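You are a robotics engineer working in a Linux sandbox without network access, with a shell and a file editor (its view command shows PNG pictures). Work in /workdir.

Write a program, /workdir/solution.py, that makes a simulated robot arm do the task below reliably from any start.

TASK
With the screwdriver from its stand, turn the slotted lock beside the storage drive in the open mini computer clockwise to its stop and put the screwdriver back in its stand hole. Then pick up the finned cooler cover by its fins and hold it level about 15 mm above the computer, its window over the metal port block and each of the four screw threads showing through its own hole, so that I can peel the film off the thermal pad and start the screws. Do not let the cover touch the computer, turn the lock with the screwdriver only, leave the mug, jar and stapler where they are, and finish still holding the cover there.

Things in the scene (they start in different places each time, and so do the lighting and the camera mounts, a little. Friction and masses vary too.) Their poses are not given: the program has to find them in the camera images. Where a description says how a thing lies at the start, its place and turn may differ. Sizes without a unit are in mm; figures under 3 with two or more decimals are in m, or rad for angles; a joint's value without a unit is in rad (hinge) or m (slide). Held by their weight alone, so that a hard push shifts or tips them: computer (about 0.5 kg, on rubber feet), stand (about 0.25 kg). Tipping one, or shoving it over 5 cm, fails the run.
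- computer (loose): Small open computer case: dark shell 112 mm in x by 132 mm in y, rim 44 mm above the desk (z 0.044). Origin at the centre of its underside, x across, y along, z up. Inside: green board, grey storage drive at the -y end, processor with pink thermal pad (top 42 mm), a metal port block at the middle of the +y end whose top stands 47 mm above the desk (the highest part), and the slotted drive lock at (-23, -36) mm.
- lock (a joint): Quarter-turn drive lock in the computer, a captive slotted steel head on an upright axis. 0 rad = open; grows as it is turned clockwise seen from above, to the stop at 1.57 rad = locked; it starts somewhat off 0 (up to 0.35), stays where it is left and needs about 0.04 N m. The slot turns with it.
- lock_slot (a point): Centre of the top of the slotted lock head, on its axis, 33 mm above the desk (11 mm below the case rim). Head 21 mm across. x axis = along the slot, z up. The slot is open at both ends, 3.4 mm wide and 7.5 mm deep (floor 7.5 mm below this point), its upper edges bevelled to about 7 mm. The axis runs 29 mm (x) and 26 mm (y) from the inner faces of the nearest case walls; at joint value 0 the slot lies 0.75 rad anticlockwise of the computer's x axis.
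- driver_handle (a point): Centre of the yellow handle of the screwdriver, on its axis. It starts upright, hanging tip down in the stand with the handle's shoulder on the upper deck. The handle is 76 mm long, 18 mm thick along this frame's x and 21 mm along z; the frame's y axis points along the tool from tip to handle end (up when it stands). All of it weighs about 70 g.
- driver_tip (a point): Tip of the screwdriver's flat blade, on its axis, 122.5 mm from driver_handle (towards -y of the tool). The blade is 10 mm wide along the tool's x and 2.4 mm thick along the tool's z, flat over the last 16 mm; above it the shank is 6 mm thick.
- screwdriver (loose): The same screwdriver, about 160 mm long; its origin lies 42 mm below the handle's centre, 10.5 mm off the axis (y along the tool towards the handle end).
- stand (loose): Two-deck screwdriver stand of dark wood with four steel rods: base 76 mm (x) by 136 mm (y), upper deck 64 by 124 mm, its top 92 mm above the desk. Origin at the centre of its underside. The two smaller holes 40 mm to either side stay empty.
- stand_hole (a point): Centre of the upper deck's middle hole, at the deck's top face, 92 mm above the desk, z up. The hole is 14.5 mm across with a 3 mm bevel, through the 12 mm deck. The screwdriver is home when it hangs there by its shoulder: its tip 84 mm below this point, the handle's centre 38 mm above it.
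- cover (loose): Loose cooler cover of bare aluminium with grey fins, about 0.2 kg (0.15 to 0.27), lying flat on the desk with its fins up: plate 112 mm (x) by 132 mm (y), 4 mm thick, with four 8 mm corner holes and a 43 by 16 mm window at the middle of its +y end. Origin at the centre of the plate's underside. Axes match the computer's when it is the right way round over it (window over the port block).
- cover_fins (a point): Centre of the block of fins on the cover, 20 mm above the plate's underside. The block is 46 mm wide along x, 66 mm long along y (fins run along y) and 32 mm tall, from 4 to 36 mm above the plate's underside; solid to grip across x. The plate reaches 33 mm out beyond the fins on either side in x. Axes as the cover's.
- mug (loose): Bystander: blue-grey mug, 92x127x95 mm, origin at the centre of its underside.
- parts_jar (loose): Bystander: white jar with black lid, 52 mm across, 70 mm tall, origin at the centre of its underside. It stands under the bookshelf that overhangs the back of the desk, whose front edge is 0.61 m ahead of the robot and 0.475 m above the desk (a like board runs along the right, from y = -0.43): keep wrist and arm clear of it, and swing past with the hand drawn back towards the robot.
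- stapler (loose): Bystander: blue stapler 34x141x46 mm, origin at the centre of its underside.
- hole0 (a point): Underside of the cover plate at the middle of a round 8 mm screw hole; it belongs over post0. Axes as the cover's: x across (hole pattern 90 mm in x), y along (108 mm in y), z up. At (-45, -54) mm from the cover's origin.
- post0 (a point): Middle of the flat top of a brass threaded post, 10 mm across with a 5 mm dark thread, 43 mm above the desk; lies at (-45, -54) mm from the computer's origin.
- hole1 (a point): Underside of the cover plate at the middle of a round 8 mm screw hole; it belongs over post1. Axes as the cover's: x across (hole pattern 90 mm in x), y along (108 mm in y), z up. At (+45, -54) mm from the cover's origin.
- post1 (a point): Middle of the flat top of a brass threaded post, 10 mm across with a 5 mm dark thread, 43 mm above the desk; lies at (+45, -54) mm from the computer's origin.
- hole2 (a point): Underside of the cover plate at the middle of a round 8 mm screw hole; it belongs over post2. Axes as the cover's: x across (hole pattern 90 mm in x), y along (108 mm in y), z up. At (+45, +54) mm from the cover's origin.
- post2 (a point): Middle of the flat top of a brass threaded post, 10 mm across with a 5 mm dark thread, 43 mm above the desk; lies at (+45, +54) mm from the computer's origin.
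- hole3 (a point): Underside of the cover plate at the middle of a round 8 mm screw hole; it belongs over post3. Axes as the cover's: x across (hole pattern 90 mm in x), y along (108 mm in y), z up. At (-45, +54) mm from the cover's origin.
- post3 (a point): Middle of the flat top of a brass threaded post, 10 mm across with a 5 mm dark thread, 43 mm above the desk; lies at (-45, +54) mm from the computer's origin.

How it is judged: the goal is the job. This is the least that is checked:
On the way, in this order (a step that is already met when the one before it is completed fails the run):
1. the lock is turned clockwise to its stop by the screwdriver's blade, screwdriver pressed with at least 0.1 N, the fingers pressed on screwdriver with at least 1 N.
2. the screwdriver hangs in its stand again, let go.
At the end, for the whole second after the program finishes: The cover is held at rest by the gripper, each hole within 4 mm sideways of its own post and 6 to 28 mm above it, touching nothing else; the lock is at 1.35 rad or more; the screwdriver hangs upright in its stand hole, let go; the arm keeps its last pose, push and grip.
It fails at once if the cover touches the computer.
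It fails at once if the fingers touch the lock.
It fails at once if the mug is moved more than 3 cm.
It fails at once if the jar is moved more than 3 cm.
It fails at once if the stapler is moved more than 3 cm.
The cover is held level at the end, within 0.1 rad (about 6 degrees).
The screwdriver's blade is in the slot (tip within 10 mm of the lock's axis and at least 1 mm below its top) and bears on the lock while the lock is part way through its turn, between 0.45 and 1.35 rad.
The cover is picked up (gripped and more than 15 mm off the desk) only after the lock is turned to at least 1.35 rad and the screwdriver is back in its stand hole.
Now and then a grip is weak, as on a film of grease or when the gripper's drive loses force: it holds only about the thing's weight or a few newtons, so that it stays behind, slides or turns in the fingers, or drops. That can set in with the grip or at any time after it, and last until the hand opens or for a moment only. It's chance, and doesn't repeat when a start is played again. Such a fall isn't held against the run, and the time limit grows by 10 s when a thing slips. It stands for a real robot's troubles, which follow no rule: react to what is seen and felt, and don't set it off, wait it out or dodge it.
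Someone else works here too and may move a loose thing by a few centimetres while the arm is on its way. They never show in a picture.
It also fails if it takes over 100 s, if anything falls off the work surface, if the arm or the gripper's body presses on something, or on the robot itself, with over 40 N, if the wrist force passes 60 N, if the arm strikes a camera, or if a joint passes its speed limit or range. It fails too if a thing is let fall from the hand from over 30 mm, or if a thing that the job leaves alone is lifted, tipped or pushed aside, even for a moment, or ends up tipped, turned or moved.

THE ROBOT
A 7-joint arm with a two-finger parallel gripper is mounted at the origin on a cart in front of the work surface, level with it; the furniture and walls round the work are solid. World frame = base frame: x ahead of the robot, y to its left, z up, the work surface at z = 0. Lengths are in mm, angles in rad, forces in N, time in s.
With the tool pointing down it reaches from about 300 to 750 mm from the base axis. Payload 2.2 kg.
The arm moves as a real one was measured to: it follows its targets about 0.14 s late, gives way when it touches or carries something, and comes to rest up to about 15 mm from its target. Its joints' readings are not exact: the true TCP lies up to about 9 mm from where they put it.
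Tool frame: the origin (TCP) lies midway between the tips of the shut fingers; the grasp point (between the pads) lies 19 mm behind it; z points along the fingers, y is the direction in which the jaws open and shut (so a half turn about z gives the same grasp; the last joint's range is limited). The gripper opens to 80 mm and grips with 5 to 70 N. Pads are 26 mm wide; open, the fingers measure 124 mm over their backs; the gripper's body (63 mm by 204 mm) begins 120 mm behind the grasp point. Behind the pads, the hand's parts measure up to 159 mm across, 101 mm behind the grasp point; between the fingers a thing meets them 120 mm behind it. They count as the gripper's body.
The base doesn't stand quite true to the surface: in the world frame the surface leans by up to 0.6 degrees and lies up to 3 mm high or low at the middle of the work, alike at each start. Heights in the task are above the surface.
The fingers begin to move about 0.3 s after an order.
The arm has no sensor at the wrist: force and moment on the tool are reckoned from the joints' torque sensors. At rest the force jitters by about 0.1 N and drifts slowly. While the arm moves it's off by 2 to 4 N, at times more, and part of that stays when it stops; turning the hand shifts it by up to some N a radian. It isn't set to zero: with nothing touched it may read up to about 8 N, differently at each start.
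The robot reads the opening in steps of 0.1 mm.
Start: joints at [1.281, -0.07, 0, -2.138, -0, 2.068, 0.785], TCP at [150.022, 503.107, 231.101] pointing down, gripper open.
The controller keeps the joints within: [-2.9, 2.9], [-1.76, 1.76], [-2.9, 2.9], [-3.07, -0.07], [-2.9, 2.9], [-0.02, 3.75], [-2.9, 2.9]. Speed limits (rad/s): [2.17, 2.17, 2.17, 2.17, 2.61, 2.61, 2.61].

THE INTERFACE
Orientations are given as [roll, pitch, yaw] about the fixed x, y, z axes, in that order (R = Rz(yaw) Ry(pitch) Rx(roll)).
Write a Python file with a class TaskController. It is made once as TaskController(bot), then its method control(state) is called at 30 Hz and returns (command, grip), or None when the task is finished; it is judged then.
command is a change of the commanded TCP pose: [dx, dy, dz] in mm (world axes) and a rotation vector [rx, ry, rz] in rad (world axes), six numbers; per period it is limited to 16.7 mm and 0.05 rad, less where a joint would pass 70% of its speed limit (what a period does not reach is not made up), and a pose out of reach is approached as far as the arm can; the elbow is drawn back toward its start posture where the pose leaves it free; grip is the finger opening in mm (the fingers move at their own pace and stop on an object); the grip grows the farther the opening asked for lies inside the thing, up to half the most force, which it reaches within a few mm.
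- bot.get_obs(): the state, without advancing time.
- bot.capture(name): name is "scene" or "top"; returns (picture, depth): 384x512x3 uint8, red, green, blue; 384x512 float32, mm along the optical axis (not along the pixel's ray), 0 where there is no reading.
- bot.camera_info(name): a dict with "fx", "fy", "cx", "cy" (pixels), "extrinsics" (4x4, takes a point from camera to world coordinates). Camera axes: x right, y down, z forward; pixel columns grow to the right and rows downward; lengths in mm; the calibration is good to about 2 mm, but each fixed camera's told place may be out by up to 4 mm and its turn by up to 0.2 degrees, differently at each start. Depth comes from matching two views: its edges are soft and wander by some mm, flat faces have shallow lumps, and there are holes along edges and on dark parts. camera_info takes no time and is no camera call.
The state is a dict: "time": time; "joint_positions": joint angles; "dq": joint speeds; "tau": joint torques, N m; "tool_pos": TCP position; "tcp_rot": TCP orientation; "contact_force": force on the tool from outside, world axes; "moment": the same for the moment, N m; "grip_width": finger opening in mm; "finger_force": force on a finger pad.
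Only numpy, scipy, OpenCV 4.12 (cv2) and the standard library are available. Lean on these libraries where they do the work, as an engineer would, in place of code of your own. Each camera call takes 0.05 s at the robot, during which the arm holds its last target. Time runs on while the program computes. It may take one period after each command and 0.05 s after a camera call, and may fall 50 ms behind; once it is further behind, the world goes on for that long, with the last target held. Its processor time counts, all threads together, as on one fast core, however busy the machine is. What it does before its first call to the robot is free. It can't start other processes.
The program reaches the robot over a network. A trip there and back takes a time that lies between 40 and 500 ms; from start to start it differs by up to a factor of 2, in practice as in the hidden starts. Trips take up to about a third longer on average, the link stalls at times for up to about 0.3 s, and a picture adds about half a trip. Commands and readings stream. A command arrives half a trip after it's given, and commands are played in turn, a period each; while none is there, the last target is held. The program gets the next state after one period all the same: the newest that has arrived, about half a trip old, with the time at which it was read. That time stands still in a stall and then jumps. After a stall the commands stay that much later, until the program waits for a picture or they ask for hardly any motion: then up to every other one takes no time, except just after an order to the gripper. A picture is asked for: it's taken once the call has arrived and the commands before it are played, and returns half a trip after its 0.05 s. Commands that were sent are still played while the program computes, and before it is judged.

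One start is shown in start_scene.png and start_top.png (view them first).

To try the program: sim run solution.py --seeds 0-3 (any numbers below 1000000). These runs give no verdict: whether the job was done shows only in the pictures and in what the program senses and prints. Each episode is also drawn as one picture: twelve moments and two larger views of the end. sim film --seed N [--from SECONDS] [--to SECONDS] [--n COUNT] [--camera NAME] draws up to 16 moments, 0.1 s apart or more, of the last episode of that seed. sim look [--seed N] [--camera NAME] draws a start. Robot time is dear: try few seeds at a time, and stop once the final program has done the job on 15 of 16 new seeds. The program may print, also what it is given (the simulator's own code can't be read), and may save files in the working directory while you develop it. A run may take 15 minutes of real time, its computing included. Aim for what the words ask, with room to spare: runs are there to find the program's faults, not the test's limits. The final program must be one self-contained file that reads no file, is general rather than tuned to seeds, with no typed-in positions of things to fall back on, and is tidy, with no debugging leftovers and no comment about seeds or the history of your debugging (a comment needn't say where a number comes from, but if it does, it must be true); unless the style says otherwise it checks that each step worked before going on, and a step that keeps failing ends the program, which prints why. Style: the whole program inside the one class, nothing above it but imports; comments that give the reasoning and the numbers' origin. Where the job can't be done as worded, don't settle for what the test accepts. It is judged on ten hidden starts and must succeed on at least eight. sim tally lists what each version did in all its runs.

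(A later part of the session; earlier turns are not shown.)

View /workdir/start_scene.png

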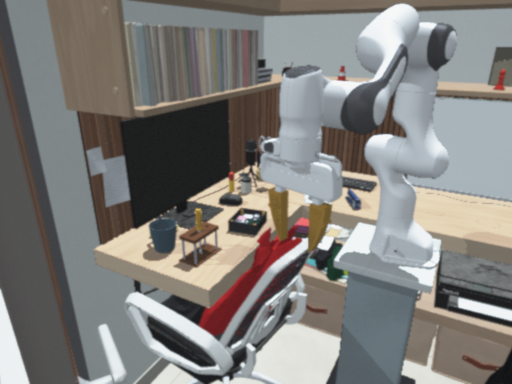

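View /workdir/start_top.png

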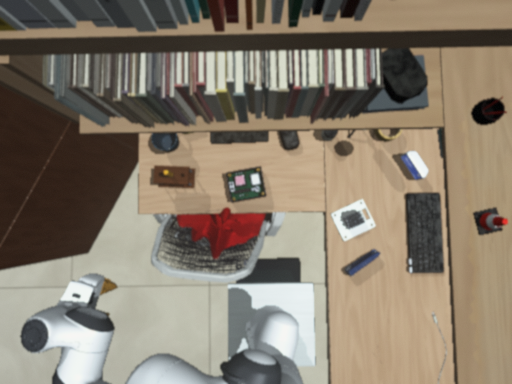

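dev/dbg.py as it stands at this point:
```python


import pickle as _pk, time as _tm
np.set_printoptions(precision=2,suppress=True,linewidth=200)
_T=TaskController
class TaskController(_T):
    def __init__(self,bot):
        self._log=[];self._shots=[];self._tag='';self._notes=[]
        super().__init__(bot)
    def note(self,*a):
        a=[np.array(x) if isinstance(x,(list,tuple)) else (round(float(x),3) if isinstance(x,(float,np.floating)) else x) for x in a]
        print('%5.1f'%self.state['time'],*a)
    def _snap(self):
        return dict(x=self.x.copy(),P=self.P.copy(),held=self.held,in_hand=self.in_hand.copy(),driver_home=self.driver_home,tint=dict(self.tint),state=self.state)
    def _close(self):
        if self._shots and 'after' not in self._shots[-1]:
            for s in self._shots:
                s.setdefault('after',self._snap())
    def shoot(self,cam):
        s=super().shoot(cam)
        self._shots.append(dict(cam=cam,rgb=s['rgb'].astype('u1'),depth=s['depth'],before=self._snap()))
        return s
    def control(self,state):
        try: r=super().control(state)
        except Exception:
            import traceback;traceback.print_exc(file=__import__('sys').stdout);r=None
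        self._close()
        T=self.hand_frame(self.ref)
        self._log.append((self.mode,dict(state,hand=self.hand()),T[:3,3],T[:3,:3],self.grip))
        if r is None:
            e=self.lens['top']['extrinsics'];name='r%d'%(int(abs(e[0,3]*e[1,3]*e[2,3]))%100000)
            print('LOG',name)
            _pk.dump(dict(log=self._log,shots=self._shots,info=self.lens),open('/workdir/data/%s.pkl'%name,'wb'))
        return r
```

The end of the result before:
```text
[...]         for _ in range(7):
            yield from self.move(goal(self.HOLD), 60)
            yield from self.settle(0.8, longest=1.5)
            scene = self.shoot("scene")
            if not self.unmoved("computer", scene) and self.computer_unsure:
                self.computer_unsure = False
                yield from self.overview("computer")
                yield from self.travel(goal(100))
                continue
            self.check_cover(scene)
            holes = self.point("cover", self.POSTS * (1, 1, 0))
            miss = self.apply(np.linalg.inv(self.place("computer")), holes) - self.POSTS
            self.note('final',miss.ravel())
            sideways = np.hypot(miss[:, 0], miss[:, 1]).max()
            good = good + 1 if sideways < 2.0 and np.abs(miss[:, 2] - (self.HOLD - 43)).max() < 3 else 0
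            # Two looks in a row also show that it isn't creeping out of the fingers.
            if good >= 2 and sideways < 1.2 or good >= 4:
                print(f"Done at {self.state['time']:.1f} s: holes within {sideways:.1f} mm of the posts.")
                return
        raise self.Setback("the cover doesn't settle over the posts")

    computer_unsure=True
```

```bash
cd /workdir; cat dev/off.py dev/show.py dev/s2.py dev/plog.py; python3 -c "
import pickle,numpy as np
np.set_printoptions(precision=2,suppress=True)
d=pickle.load(open('data/r31063.pkl','rb'))
for k,v in d['info'].items(): print(k,v)
"; sim tally | tail -20
```

View /workdir/pics/film_35_0.png

```text
import numpy as np,cv2,pickle,glob,time
np.set_printoptions(precision=2,suppress=True,linewidth=200)
def load(files=('head','arm','vis')):
    ns={};exec(compile(''.join(open('/workdir/dev/%s.py'%f).read() for f in files),'sol','exec'),ns);return ns['TaskController']
class Bot:
    def __init__(s,info):s.info=info
    def camera_info(s,c):return s.info[c]
    def capture(s,c):return s.pic[c]
    def get_obs(s):return s.obs
def make(C,info,obs):
    c=C.__new__(C);c.bot=Bot(info);c.bot.obs=c.state=obs;c.tint={};c.driver_home=True;c.start_estimate();return c
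def draw(c,body,shot,H=28,size=460,txt=''):
    T=c.place(body,q=shot['q']);cam=shot['camera']
    mid={'hand':[0,0,-45],'stand':[0,0,100]}.get(body,[0,0,20]) if body!='driver' else [0,0,50]
    u,v=np.round(c.project(cam,c.apply(T,mid))[0]);k=size/(2*H+1)
    im=cv2.resize(cv2.getRectSubPix(shot['rgb'][...,::-1].astype('u1'),(2*H+1,2*H+1),(u,v)),(size,size),interpolation=cv2.INTER_CUBIC)
    f=lambda p:tuple(np.round((p-(u,v))*k+size/2-.5).astype(int))
    for ft in c.features(body,shot,T):
        for p in c.project(cam,c.apply(T,ft[3]))[0]: cv2.circle(im,f(p),1,(255,0,255),-1)
    rows,w=c.measure(body,shot)
    if rows:
        uv=c.project(cam,rows[0])[0]+c.x[c.bias(body,cam)][:2]+c.x[c.bias(body,cam)][2]*rows[1]*rows[4][:,None]
        for p,n,o in zip(uv,rows[1],rows[2]): cv2.circle(im,f(p+n*o),2,(0,255,0) if abs(o)<.7 else (0,0,255),-1)
    cv2.putText(im,txt,(3,16),0,.55,(0,255,255),2)
    return im
def sheet(ims,n=4,name='a'):
    ims=list(ims)
    while len(ims)%n: ims.append(ims[0]*0)
    cv2.imwrite('/workdir/pics/%s.png'%name,np.vstack([np.hstack(ims[i:i+n]) for i in range(0,len(ims),n)]))
import sys
from off import *
C=load(('head','arm','vis','task'))
def restore(d,s,which='after'):
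    c=make(C,d['info'],s['before']['state']);c.__dict__.update({k:(v.copy() if hasattr(v,'copy') else v) for k,v in s[which].items() if k!='state'});c.bot.pic={s['cam']:(s['rgb'],s['depth'])}
    return c,c.shoot(s['cam'])
if __name__=='__main__':
    d=pickle.load(open('data/%s.pkl'%sys.argv[1],'rb'));ims=[]
    t0,t1=float(sys.argv[2]),float(sys.argv[3])
    for s in d['shots']:
        t=s['before']['state']['time']
        if not t0<=t<=t1: continue
        c,shot=restore(d,s)
        for b in sys.argv[4].split(','):
            if b=='raw':
                u,v=np.round(c.project(s['cam'],c.point('hand',(0,0,40)))[0])
                im=cv2.resize(cv2.getRectSubPix(s['rgb'][...,::-1].copy(),(71,71),(u,v)),(380,380),interpolation=cv2.INTER_CUBIC);cv2.putText(im,'%.1f'%t,(3,16),0,.55,(0,255,255),2);ims.append(im)
            elif b!='driver' or c.held=='driver': ims.append(draw(c,b,shot,size=380,txt='%.1f %s'%(t,b)))
    sheet(ims,5)
from show import *
d=pickle.load(open('data/%s.pkl'%sys.argv[1],'rb'));ims=[]
for a in sys.argv[2:]:
    t,cam,bs=a.split(':');s=min([s for s in d['shots'] if s['cam'][0]==cam],key=lambda s:abs(s['before']['state']['time']-float(t)))
    c,shot=restore(d,s)
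    if s['before']['held']!=c.held: c,shot=restore(d,s,'before')
    for b in bs.split(','): ims.append(draw(c,b,shot,size=460,txt='%.1f %s'%(c.state['time'],b)))
sheet(ims,4)
import pickle,sys,numpy as np
from scipy.spatial.transform import Rotation as Rot
np.set_printoptions(precision=2,suppress=True,linewidth=200)
d=pickle.load(open('data/%s.pkl'%sys.argv[1],'rb'))
a,b,k=float(sys.argv[2]),float(sys.argv[3]),int(sys.argv[4])
for tag,s,p,R,g in d['log'][::k]:
    if a<=s['time']<=b:
        H=s['hand'];s['tool_pos']=H[:3,3];e=Rot.from_matrix(H[:3,:3]@R.T).as_rotvec()
        f=lambda v,w,n:' '.join('%*.*f'%(w,n,x) for x in v)
        print('%5.2f'%s['time'],tag[:8],f(s['tool_pos'],6,1),'|e',f(s['tool_pos']-p,5,1),'|r',f(e*1000,4,0),'|F',f(s['contact_force'],4,1),'|M',f(s['moment'],5,2),'|%.1f %.1f'%(s['grip_width'],s['finger_force']),'q7 %.3f t7 %.3f'%(s['joint_positions'][6],s['tau'][6]))
top {'fx': 377.29788554754504, 'fy': 377.29788554754504, 'cx': 258.39172962058507, 'cy': 190.83904357839674, 'extrinsics': array([[   0.  ,   -1.  ,    0.09,  385.55],
       [  -1.  ,   -0.  ,   -0.01,   53.82],
       [   0.01,   -0.09,   -1.  , 1408.61],
       [   0.  ,    0.  ,    0.  ,    1.  ]])}
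scene {'fx': 378.4794090463372, 'fy': 378.4794090463372, 'cx': 254.2806565650887, 'cy': 197.40383461680932, 'extrinsics': array([[  -0.9 ,   -0.14,    0.42, -145.11],
       [  -0.44,    0.35,   -0.83, 1231.54],
       [  -0.03,   -0.93,   -0.38,  646.39],
       [   0.  ,    0.  ,    0.  ,    1.  ]])}
versions 1-2: 12 runs
version 3, dev/e1.py: 1 runs, on seeds 0; peak wrist force 3 N, highest fall 0 mm, largest shift of a thing to be left alone 0 mm
version 4, dev/e2.py: 1 runs, on seeds 0; peak wrist force 1 N, highest fall 0 mm, largest shift of a thing to be left alone 0 mm
version 5, dev/e3.py: 2 runs, on seeds 1-2; peak wrist force 2 N, highest fall 0 mm, largest shift of a thing to be left alone 0 mm
version 6, dev/e4.py: 1 runs, on seeds 2; peak wrist force 1 N, highest fall 0 mm, largest shift of a thing to be left alone 0 mm
version 7, dev/e5.py: 1 runs, on seeds 0; peak wrist force 2 N, highest fall 0 mm, largest shift of a thing to be left alone 0 mm
version 8, dev/cur.py: 1 runs, on seeds 0; peak wrist force 10 N, highest fall 0 mm, largest shift of a thing to be left alone 0 mm
version 9, dev/cur.py: 4 runs, on seeds 0-3; peak wrist force 6 N, highest fall 0 mm, largest shift of a thing to be left alone 0 mm
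version 10, dev/cur.py: 2 runs, on seeds 0-1; peak wrist force 11 N, highest fall 0 mm, largest shift of a thing to be left alone 0 mm
version 11, dev/cur.py: 4 runs, on seeds 0-3; peak wrist force 8 N, highest fall 0 mm, largest shift of a thing to be left alone 0 mm
version 12, dev/e6.py: 1 runs, on seeds 1; peak wrist force 4 N, highest fall 0 mm, largest shift of a thing to be left alone 0 mm
version 13, dev/e6.py: 1 runs, on seeds 1; peak wrist force 4 N, highest fall 0 mm, largest shift of a thing to be left alone 0 mm
version 14, dev/cur.py: 4 runs, on seeds 0-3; peak wrist force 17 N, highest fall 41 mm, largest shift of a thing to be left alone 0 mm
The program as it stands hasn't run.
```

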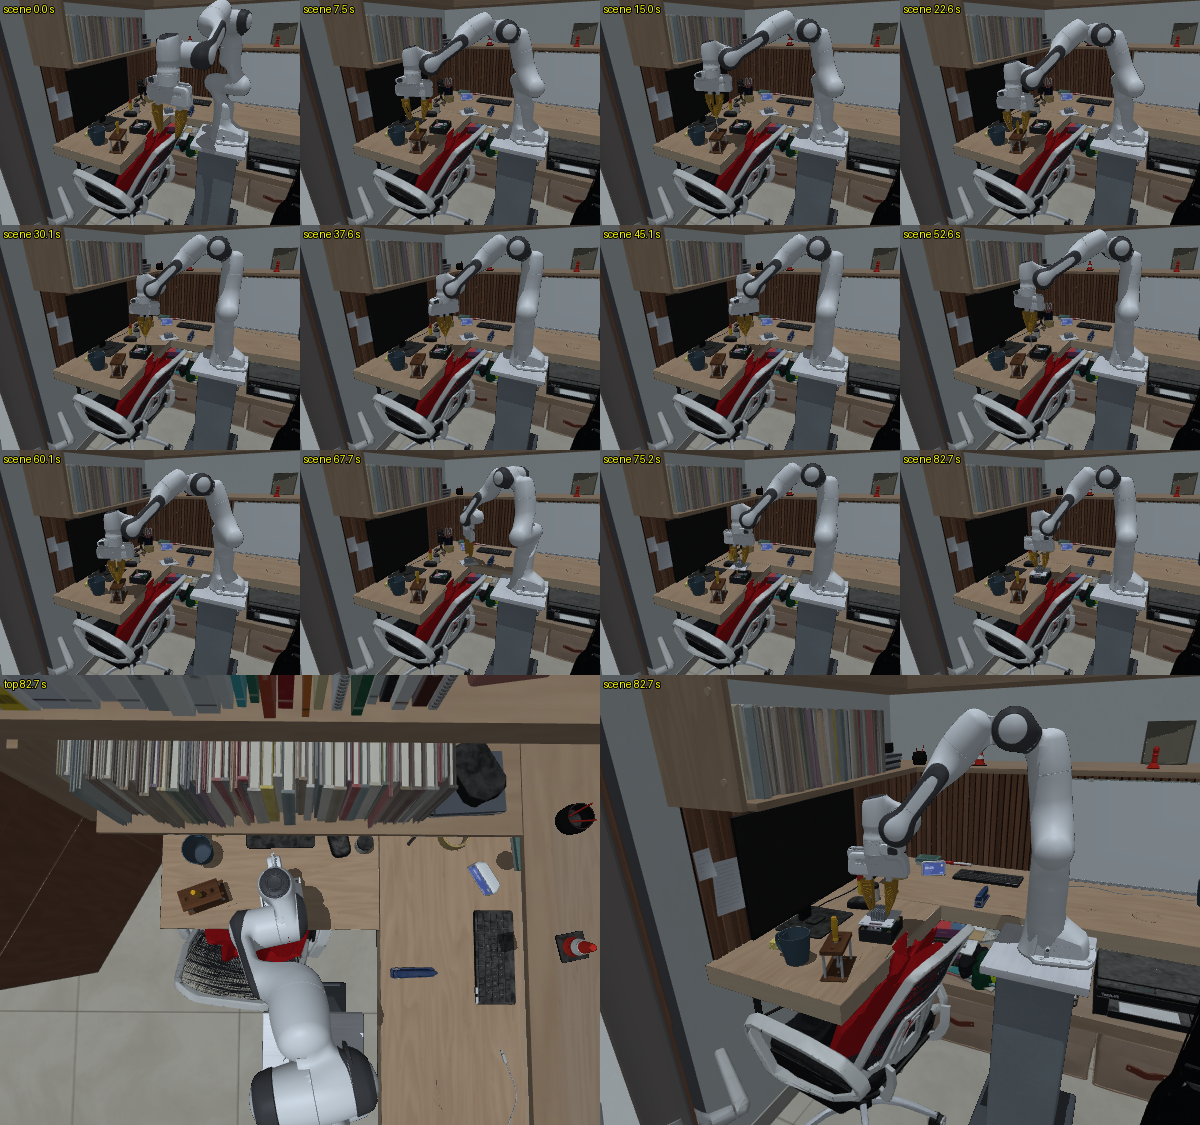

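```bash
cd /workdir; python3 - <<'E'
s=open('dev/dbg.py').read()
s=s.replace("        if r is None:\n","        if r is None or (state['time']>98.5 and int(state['time']*30)%90==0) or 98.5<state['time']<98.6:\n")
open('dev/dbg.py','w').write(s)
E
cat > dev/x1.py <<'E'

_U=TaskController
class TaskController(_U):
    def sweep(self,angle):
        across = np.array([-np.sin(0.75 - self.lock), np.cos(0.75 - self.lock), 0])
        self.mode='free'
        yield from self.move(self.at_lock((0,0,8),angle))
        yield from self.settle(1.0,(0,0,self.TIP),0.8,level=True)
        yield from self.land(np.zeros(3),angle,2)
        side=0;n=0;t0=self.state['time']
        self.push=np.array([0,0,-2.5])
        yield from self.wait(0.2)
        for limit in (-2.5,2.5,-6,6):
            sg=np.sign(limit)
            while (self.tip()@across-limit)*sg<0 and abs(side)<22 and self.tip()[2]>-2:
                side+=sg*12*self.DT
                self.ref=self.at_lock(side*across+(0,0,-2),angle)
                yield
                n+=1
                if n%4==0: self.note('   sw',side,self.tip()@across,self.tip(),self.state['contact_force'])
        self.mode='yield'
        p=self.tip()
        yield from self.move(self.at_lock((*p[:2],-10),angle),40)
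        for i in range(4):
            yield from self.wait(0.15)
            self.note('  down',self.tip()@across,self.tip(),self.state['contact_force'])
        self.note('SLOT',angle,self.tip()@across,self.tip(),self.state['time']-t0)
        self.push=np.array([0,0,0.7])
        yield from self.move(self.at_lock((*self.tip()[:2],28),angle),60)
        self.mode='free'
    def look(self,angle):
        yield from self.move(self.at_lock((0,0,28),angle))
        yield from self.wait(0.5)
        sh=self.shoot('scene')
        x,P=self.x.copy(),self.P.copy()
        for b in('driver','hand'):
            rows,w=self.measure(b,sh)
            if rows and b=='driver': self.note('  look',angle,b,rows[2])
        self.x,self.P=x,P
    def run(self):
        yield from self.survey()
        yield from self.persist(self.first)
    def first(self):
        if self.held: yield from self.return_driver()
        yield from self.take_driver()
        crosswise = self.lock + 0.7
        scene = yield from self.hover("computer", lambda: self.at_lock((0, 0, 28), crosswise))
        self.check_driver(scene)
        yield from self.touch_lock(crosswise)
        yield from self.unload(crosswise)
        for a in (self.lock,self.lock+1.6,self.lock+np.pi): yield from self.look(a)
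        yield from self.sweep(self.lock+np.pi)
        yield from self.look(self.lock+1.6)
        yield from self.sweep(self.lock)
        yield from self.look(self.lock+1.6)
E
cat > dev/runx.sh <<'E'
cd /workdir; cat dev/head.py dev/arm.py dev/vis.py dev/task.py dev/$2.py dev/dbg.py > dev/cur.py; sim run dev/cur.py --seeds $1
E
bash dev/runx.sh 0-1 x1
```

```text
seed 0: ran (42.49 s, 0.25 s of it while the program computed)
  peaks (forces smoothed over 0.04 s; joint_speed as a share of its limit): {'wrist_N': 6.67, 'joint_speed': 0.51}
  printed:
      0.4 tab [ 17  30  48  73  91 100  92  74  54  34  25  21  22  29  33  37  36  31  23  19  15] 318.883
      0.4 found [ 504.58   99.91    0.16  511.58  349.36    0.26  442.75 -251.93    2.26] 0.056
      3.1 hand [0.75 0.77]
      4.8 hand [0.86 0.86]
      7.0 unmoved stand 0.804 0.804 0.885 [-0.48  0.95  0.  ]
      9.8 closed 16.16
     11.4 driver False -0.5 0.818 [ 0.09 -0.02  0.33  0.01  0.05  0.  ]
     14.1 unmoved computer 0.888 0.888 0.982 [-0.44  1.01  0.  ]
     14.1 driver False -0.5 1.0 [ 0.07 -0.01  0.48 -0.04  0.08  0.  ]
     16.0 touch [-0.96  0.54 -0.35] 3.856
     18.1   look 0.056 driver [0.13 0.13 0.04 0.02 0.11 0.12 0.1  0.13 0.19 0.09 0.15]
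     21.0   look 1.656 driver [-0.22 -0.18 -0.15 -0.06 -0.16 -0.17 -0.15 -0.23 -0.27 -0.22 -0.22]
     23.9   look 3.198 driver [ 0.01  0.04 -0.05 -0.07 -0.06 -0.08 -0.02 -0.04 -0.01  0.08  0.11]
     26.1    sw -1.6 -0.499 [-0.37 -0.96 -1.7 ] [  6.59 -11.83  -0.12]
     26.6   down -3.44 [-2.69 -6.71 -7.3 ] [  4.29 -12.98   0.41]
     26.7   down -2.278 [-2.77 -5.26 -7.49] [  4.48 -13.52   2.4 ]
     26.9   down -2.333 [-2.67 -5.26 -7.55] [  4.54 -14.73   3.51]
     26.9   down -2.331 [-2.67 -5.25 -7.56] [  4.57 -14.74   3.42]
     26.9 SLOT 3.198 -2.331 [-2.67 -5.25 -7.56] 1.183
     31.1   look 1.656 driver [ 0.17  0.14  0.09  0.1  -0.08 -0.09  0.02 -0.01 -0.12  0.02  0.16]
     35.0    sw -1.6 0.329 [-0.94 -0.35 -0.13] [-8.22 -2.24  0.77]
     35.2    sw -3.2 0.378 [-0.99 -0.33 -0.27] [-7.9  -2.37  1.09]
     35.3    sw -4.8 0.372 [-0.98 -0.33 -0.27] [-8.08 -2.34  1.18]
     35.4    sw -6.4 0.255 [-0.91 -0.43 -0.23] [-7.79 -3.07  0.55]
     35.6    sw -8.0 -0.346 [-0.51 -0.88 -0.28] [-8.92 -3.51  1.11]
     35.7    sw -9.6 -1.117 [ 0.04 -1.42 -0.35] [-8.88 -2.58  1.3 ]
     35.8    sw -11.2 -2.241 [ 0.34 -2.63 -1.07] [-10.32  -2.52  -2.05]
     36.6   down -0.797 [ 2.07  0.69 -7.4 ] [-8.81 -3.66  3.4 ]
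     36.7   down -1.201 [ 2.08  0.17 -7.4 ] [-9.49 -2.48  2.03]
     36.9   down -2.508 [ 2.63 -1.07 -7.39] [-7.34 -1.37  3.02]
     37.0   down -2.52 [ 2.64 -1.08 -7.38] [-7.31 -1.21  2.87]
     37.0 SLOT 0.056 -2.52 [ 2.64 -1.08 -7.38] 2.292
     41.1   look 1.656 driver [ 0.17 -0.05 -0.14 -0.14 -0.16 -0.2  -0.21 -0.24 -0.26 -0.25 -0.29]
    LOG r31063
seed 1: ran (48.56 s, 0.3 s of it while the program computed)
  peaks (forces smoothed over 0.04 s; joint_speed as a share of its limit): {'wrist_N': 6.79, 'joint_speed': 0.51}
  printed:
      0.3 tab [ 2  4  9 26 48 79 97 97 80 56 37 26 23 25 29 33 36 38 39 40 40] 176.28
      0.3 found [ 533.36 -286.99   -0.1   503.95  -27.44   -0.07  511.27  303.15    2.17] 0.28
      4.1 hand [0.87 0.55]
      6.0 hand [0.86 0.59]
      7.5 unmoved stand 0.72 0.72 0.795 [-1.16  2.78  0.01]
     10.6 closed 16.16
     12.2 driver False -0.5 0.818 [-0.2  -0.05  0.13  0.01 -0.02  0.01]
     14.7 unmoved computer 0.662 0.662 0.939 [ 1.52  1.04 -0.  ]
     14.7 driver False 0.5 1.0 [-0.45 -0.07  0.22  0.04 -0.08  0.03]
     16.7 touch [-0.39 -0.05  1.74] 8.253
     18.9   look 0.28 driver [-0.96 -0.78 -0.7  -0.85 -0.98 -0.97 -0.92 -0.89 -0.86 -0.88 -1.02]
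     21.7   look 1.88 driver [ 0.08  0.21  0.27  0.32  0.26 -0.01 -0.2  -0.17  0.08  0.24  0.29]
     24.4   look 3.422 driver [-0.11  0.33  0.47  0.35  0.22  0.02 -0.04  0.08  0.28  0.28  0.38]
     26.3    sw -1.6 0.547 [-0.36  0.43  0.46] [-9.03  4.34  3.63]
     26.4    sw -3.2 0.467 [-0.34  0.35  0.48] [-9.08  4.28  2.97]
     26.6    sw -4.8 0.437 [-0.35  0.31  0.51] [-8.82  4.43  2.33]
     26.7    sw -6.4 0.071 [-0.22 -0.03  0.52] [-8.85  4.89  3.29]
     26.8    sw -8.0 -0.473 [ 0.01 -0.53  0.51] [-9.04  4.52  3.71]
     27.0    sw -9.6 -1.153 [ 0.31 -1.14  0.49] [-9.54  5.26  2.36]
     27.1    sw -11.2 -1.377 [ 0.42 -1.33  0.49] [-9.15  5.65  2.86]
     27.2    sw -12.8 -1.736 [ 0.58 -1.65  0.48] [-9.36  5.62  2.28]
     27.4    sw -14.4 -2.457 [ 0.87 -2.31  0.45] [-9.75  7.12  1.94]
     27.5    sw -13.6 -3.447 [ 1.37 -3.17  0.42] [-10.67   6.7    2.24]
     27.6    sw -12.0 -5.228 [ 2.18 -4.76  0.45] [-10.06   6.6    2.38]
     27.8    sw -10.4 -7.765 [ 2.47 -7.46 -1.46] [-9.08  6.55  0.92]
     28.3   down -6.417 [ 0.86 -6.76 -7.11] [-8.7   4.95  5.28]
     28.5   down -6.448 [ 0.87 -6.79 -7.11] [-8.66  4.54  5.49]
     28.6   down -6.441 [ 0.87 -6.78 -7.11] [-8.72  4.62  5.44]
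     28.7   down -6.44 [ 0.86 -6.78 -7.12] [-8.76  4.67  5.33]
     28.7 SLOT 3.422 -6.44 [ 0.86 -6.78 -7.12] 2.767
     32.6   look 1.88 driver [ 0.46  0.52  0.35  0.25  0.19  0.33  0.32  0.21 -0.1 ]
     36.6    sw -1.6 -0.054 [-0.22 -0.17  0.35] [1.44 1.9  3.8 ]
     36.7    sw -3.2 -0.079 [-0.24 -0.21  0.33] [1.63 1.87 4.29]
     36.9    sw -4.8 -0.495 [-0.07 -0.59  0.43] [1.16 1.42 3.1 ]
     37.0    sw -6.4 -0.922 [ 0.1  -0.98  0.44] [2.02 1.4  4.13]
     37.1    sw -8.0 -1.497 [ 0.37 -1.49  0.41] [2.06 2.4  3.34]
     37.3    sw -9.6 -2.044 [ 0.62 -1.98  0.4 ] [2.29 2.83 3.33]
     37.4    sw -11.2 -2.568 [ 0.86 -2.44  0.37] [2.42 3.79 2.82]
     37.5    sw -9.6 -2.998 [ 1.06 -2.82  0.36] [2.4  3.8  3.39]
     37.7    sw -8.0 -3.281 [ 1.2  -3.07  0.33] [2.08 3.72 3.24]
     37.8    sw -6.4 -3.241 [ 1.19 -3.03  0.28] [1.76 3.54 3.9 ]
     38.0    sw -4.8 -3.183 [ 1.26 -2.93  0.3 ] [1.28 4.47 4.  ]
     38.1    sw -3.2 -2.798 [ 1.1  -2.58  0.3 ] [1.64 3.73 3.7 ]
     38.2    sw -1.6 -1.908 [ 0.71 -1.78  0.35] [2.48 2.92 3.62]
     38.3    sw 0.0 -1.569 [ 0.53 -1.49  0.36] [3.43 1.67 3.26]
     38.5    sw 1.6 -1.121 [ 0.33 -1.09  0.37] [3.48 0.75 3.32]
     38.6    sw 3.2 -0.371 [ 0.02 -0.41  0.39] [2.8  1.61 3.31]
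     38.7    sw 4.8 0.335 [-0.23  0.26  0.4 ] [2.95 1.46 4.43]
     38.9    sw 6.4 0.923 [-0.49  0.79  0.4 ] [2.73 0.89 3.97]
     38.9    sw 8.0 1.056 [-0.54  0.91  0.4 ] [3.07 0.64 4.09]
     38.9    sw 9.6 1.056 [-0.54  0.91  0.4 ] [3.07 0.64 4.09]
     39.3    sw 11.2 1.875 [-0.91  1.64  0.4 ] [2.78 1.16 4.28]
     39.4    sw 12.8 2.097 [-0.99  1.85  0.38] [2.45 0.56 4.28]
     39.5    sw 13.6 2.69 [-1.22  2.4   0.38] [1.96 0.54 4.44]
     39.7    sw 12.0 3.259 [-1.46  2.91  0.38] [1.95 0.46 4.02]
     39.8    sw 10.4 3.833 [-1.59  3.49  0.4 ] [2.2  0.47 2.78]
     39.9    sw 8.8 4.187 [-1.65  3.86  0.41] [ 1.09 -0.19  2.48]
     40.1    sw 7.2 5.109 [-1.71  4.86  0.4 ] [ 1.7  -0.7   3.77]
     40.2    sw 5.6 4.98 [-1.77  4.69  0.42] [1.62 0.37 3.74]
     40.3    sw 4.0 4.716 [-1.82  4.36  0.47] [1.55 0.65 2.4 ]
     40.5    sw 2.4 3.966 [-1.59  3.64  0.48] [1.89 1.74 2.97]
     40.6    sw 0.8 2.923 [-1.51  2.51  0.51] [4.6  3.02 3.64]
     40.7    sw -0.8 1.9 [-1.49  1.37  0.51] [3.35 3.17 2.67]
     40.9    sw -2.4 1.41 [-1.42  0.86  0.51] [4.05 4.36 3.09]
     41.0    sw -4.0 1.026 [-1.25  0.51  0.51] [4.21 3.76 3.52]
     41.1    sw -5.6 0.818 [-0.92  0.45  0.51] [3.54 2.75 3.58]
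     41.3    sw -7.2 0.832 [-0.62  0.62  0.53] [2.32 3.83 4.78]
     41.4    sw -8.8 0.546 [-0.49  0.36  0.52] [0.94 3.32 4.74]
     41.5    sw -10.4 0.31 [-0.4   0.14  0.52] [0.5  3.6  5.32]
     41.7    sw -12.0 -0.949 [ 0.13 -1.    0.51] [0.9  4.2  4.85]
     41.8    sw -13.6 -3.758 [-0.35 -4.39  0.26] [1.74 1.48 0.8 ]
     42.6   down -6.34 [-3.88 -9.08 -7.02] [-0.02  3.1   4.29]
     42.8   down -6.058 [-4.13 -8.89 -7.08] [-0.38  0.88  3.25]
     42.9   down -5.514 [-4.4  -8.42 -7.08] [-0.34  1.11  3.08]
     43.0   down -5.366 [-4.47 -8.28 -7.09] [-0.22  1.27  3.8 ]
     43.0 SLOT 0.28 -5.366 [-4.47 -8.28 -7.09] 6.775
     47.2   look 1.88 driver [0.24 0.21 0.35 0.31 0.4  0.51 0.43 0.43 0.46 0.56 0.68]
    LOG r96831
seed 0 drawn, picture: /workdir/pics/film_37_0.png
seed 1 drawn, picture: /workdir/pics/film_37_1.png
2 run
```

```bash
cd /workdir/dev; cat > t6.py <<'E'
from show import *
ims=[]
for n in sys.argv[1:]:
    d=pickle.load(open('../data/%s.pkl'%n,'rb'))
    for i,s in enumerate(d['shots'][:6]):
        c,shot=restore(d,s)
        if s['cam']=='top':
            for b in (['computer','cover'] if i<2 else ['hand']):
                ims.append(draw(c,b,shot,H=26,size=480,txt=n+b))
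                if b=='computer':
                    rows,w=c.measure(b,shot);e=rows[4]>0
                    print(n,'spots',rows[2][~e].reshape(-1,2).tolist().__repr__()[:0],rows[2][~e],'bias',c.x[c.bias(b,'top')])
                    A=np.c_[rows[1][e],np.ones(e.sum())];print(' edges',np.linalg.lstsq(A,rows[2][e],rcond=None)[0])
    x=d['shots'][-1]['after']['x'];print(x[:6]*[1,1,1,1e3,1e3,1e3],x[6:12]*[1,1,1,1e3,1e3,1e3],x[12:15]*[1,1e3,1e3],x[15:22]*1e3);print(x[37:].reshape(5,6))
sheet(ims,4)
E
cd ..; cd dev; python3 t6.py r31063 r96831
```

View /workdir/pics/a.png

```text
r31063 spots  [ 0.01  0.08 -0.08  0.02  0.1  -0.06  0.07  0.44] bias [0.01 0.01 0.08]
 edges [ 0.47 -0.22  0.42]
[-1.17  0.49 -4.13 -0.39  1.23  0.58] [ 2.77  0.39  1.57 -0.48 -2.66  1.22] [-0.04  4.89 -4.29] [ 3.38 -1.96  2.74 -3.89  6.35 -3.47  1.38]
[[ 0.02  0.01  0.08 -0.02  0.04 -0.04]
 [ 0.03 -0.    0.05 -0.    0.03 -0.02]
 [ 0.01 -0.01  0.19  0.    0.02  0.04]
 [-0.03 -0.01  0.03  0.04 -0.02  0.04]
 [ 0.    0.    0.    0.   -0.    0.  ]]
r96831 spots  [-0.09 -0.07  0.02 -0.01  0.05 -0.22 -0.    0.29] bias [ 0.   -0.02  0.11]
 edges [-0.31  0.44  0.54]
[ 0.99 -0.3  -3.61 -2.88 -0.63 -0.48] [-0.83 -1.8  -0.59 -2.94 -0.76 -0.98] [-0.1   5.91 -4.51] [ 3.86  0.49  4.   -4.75  4.14 -1.39  2.84]
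[[ 0.03  0.01  0.11 -0.03  0.07  0.03]
 [ 0.01  0.01  0.   -0.03  0.09 -0.03]
 [ 0.    0.01  0.   -0.01 -0.02 -0.02]
 [-0.04 -0.02 -0.06  0.01 -0.04  0.05]
 [ 0.    0.    0.    0.06  0.    0.  ]]
```

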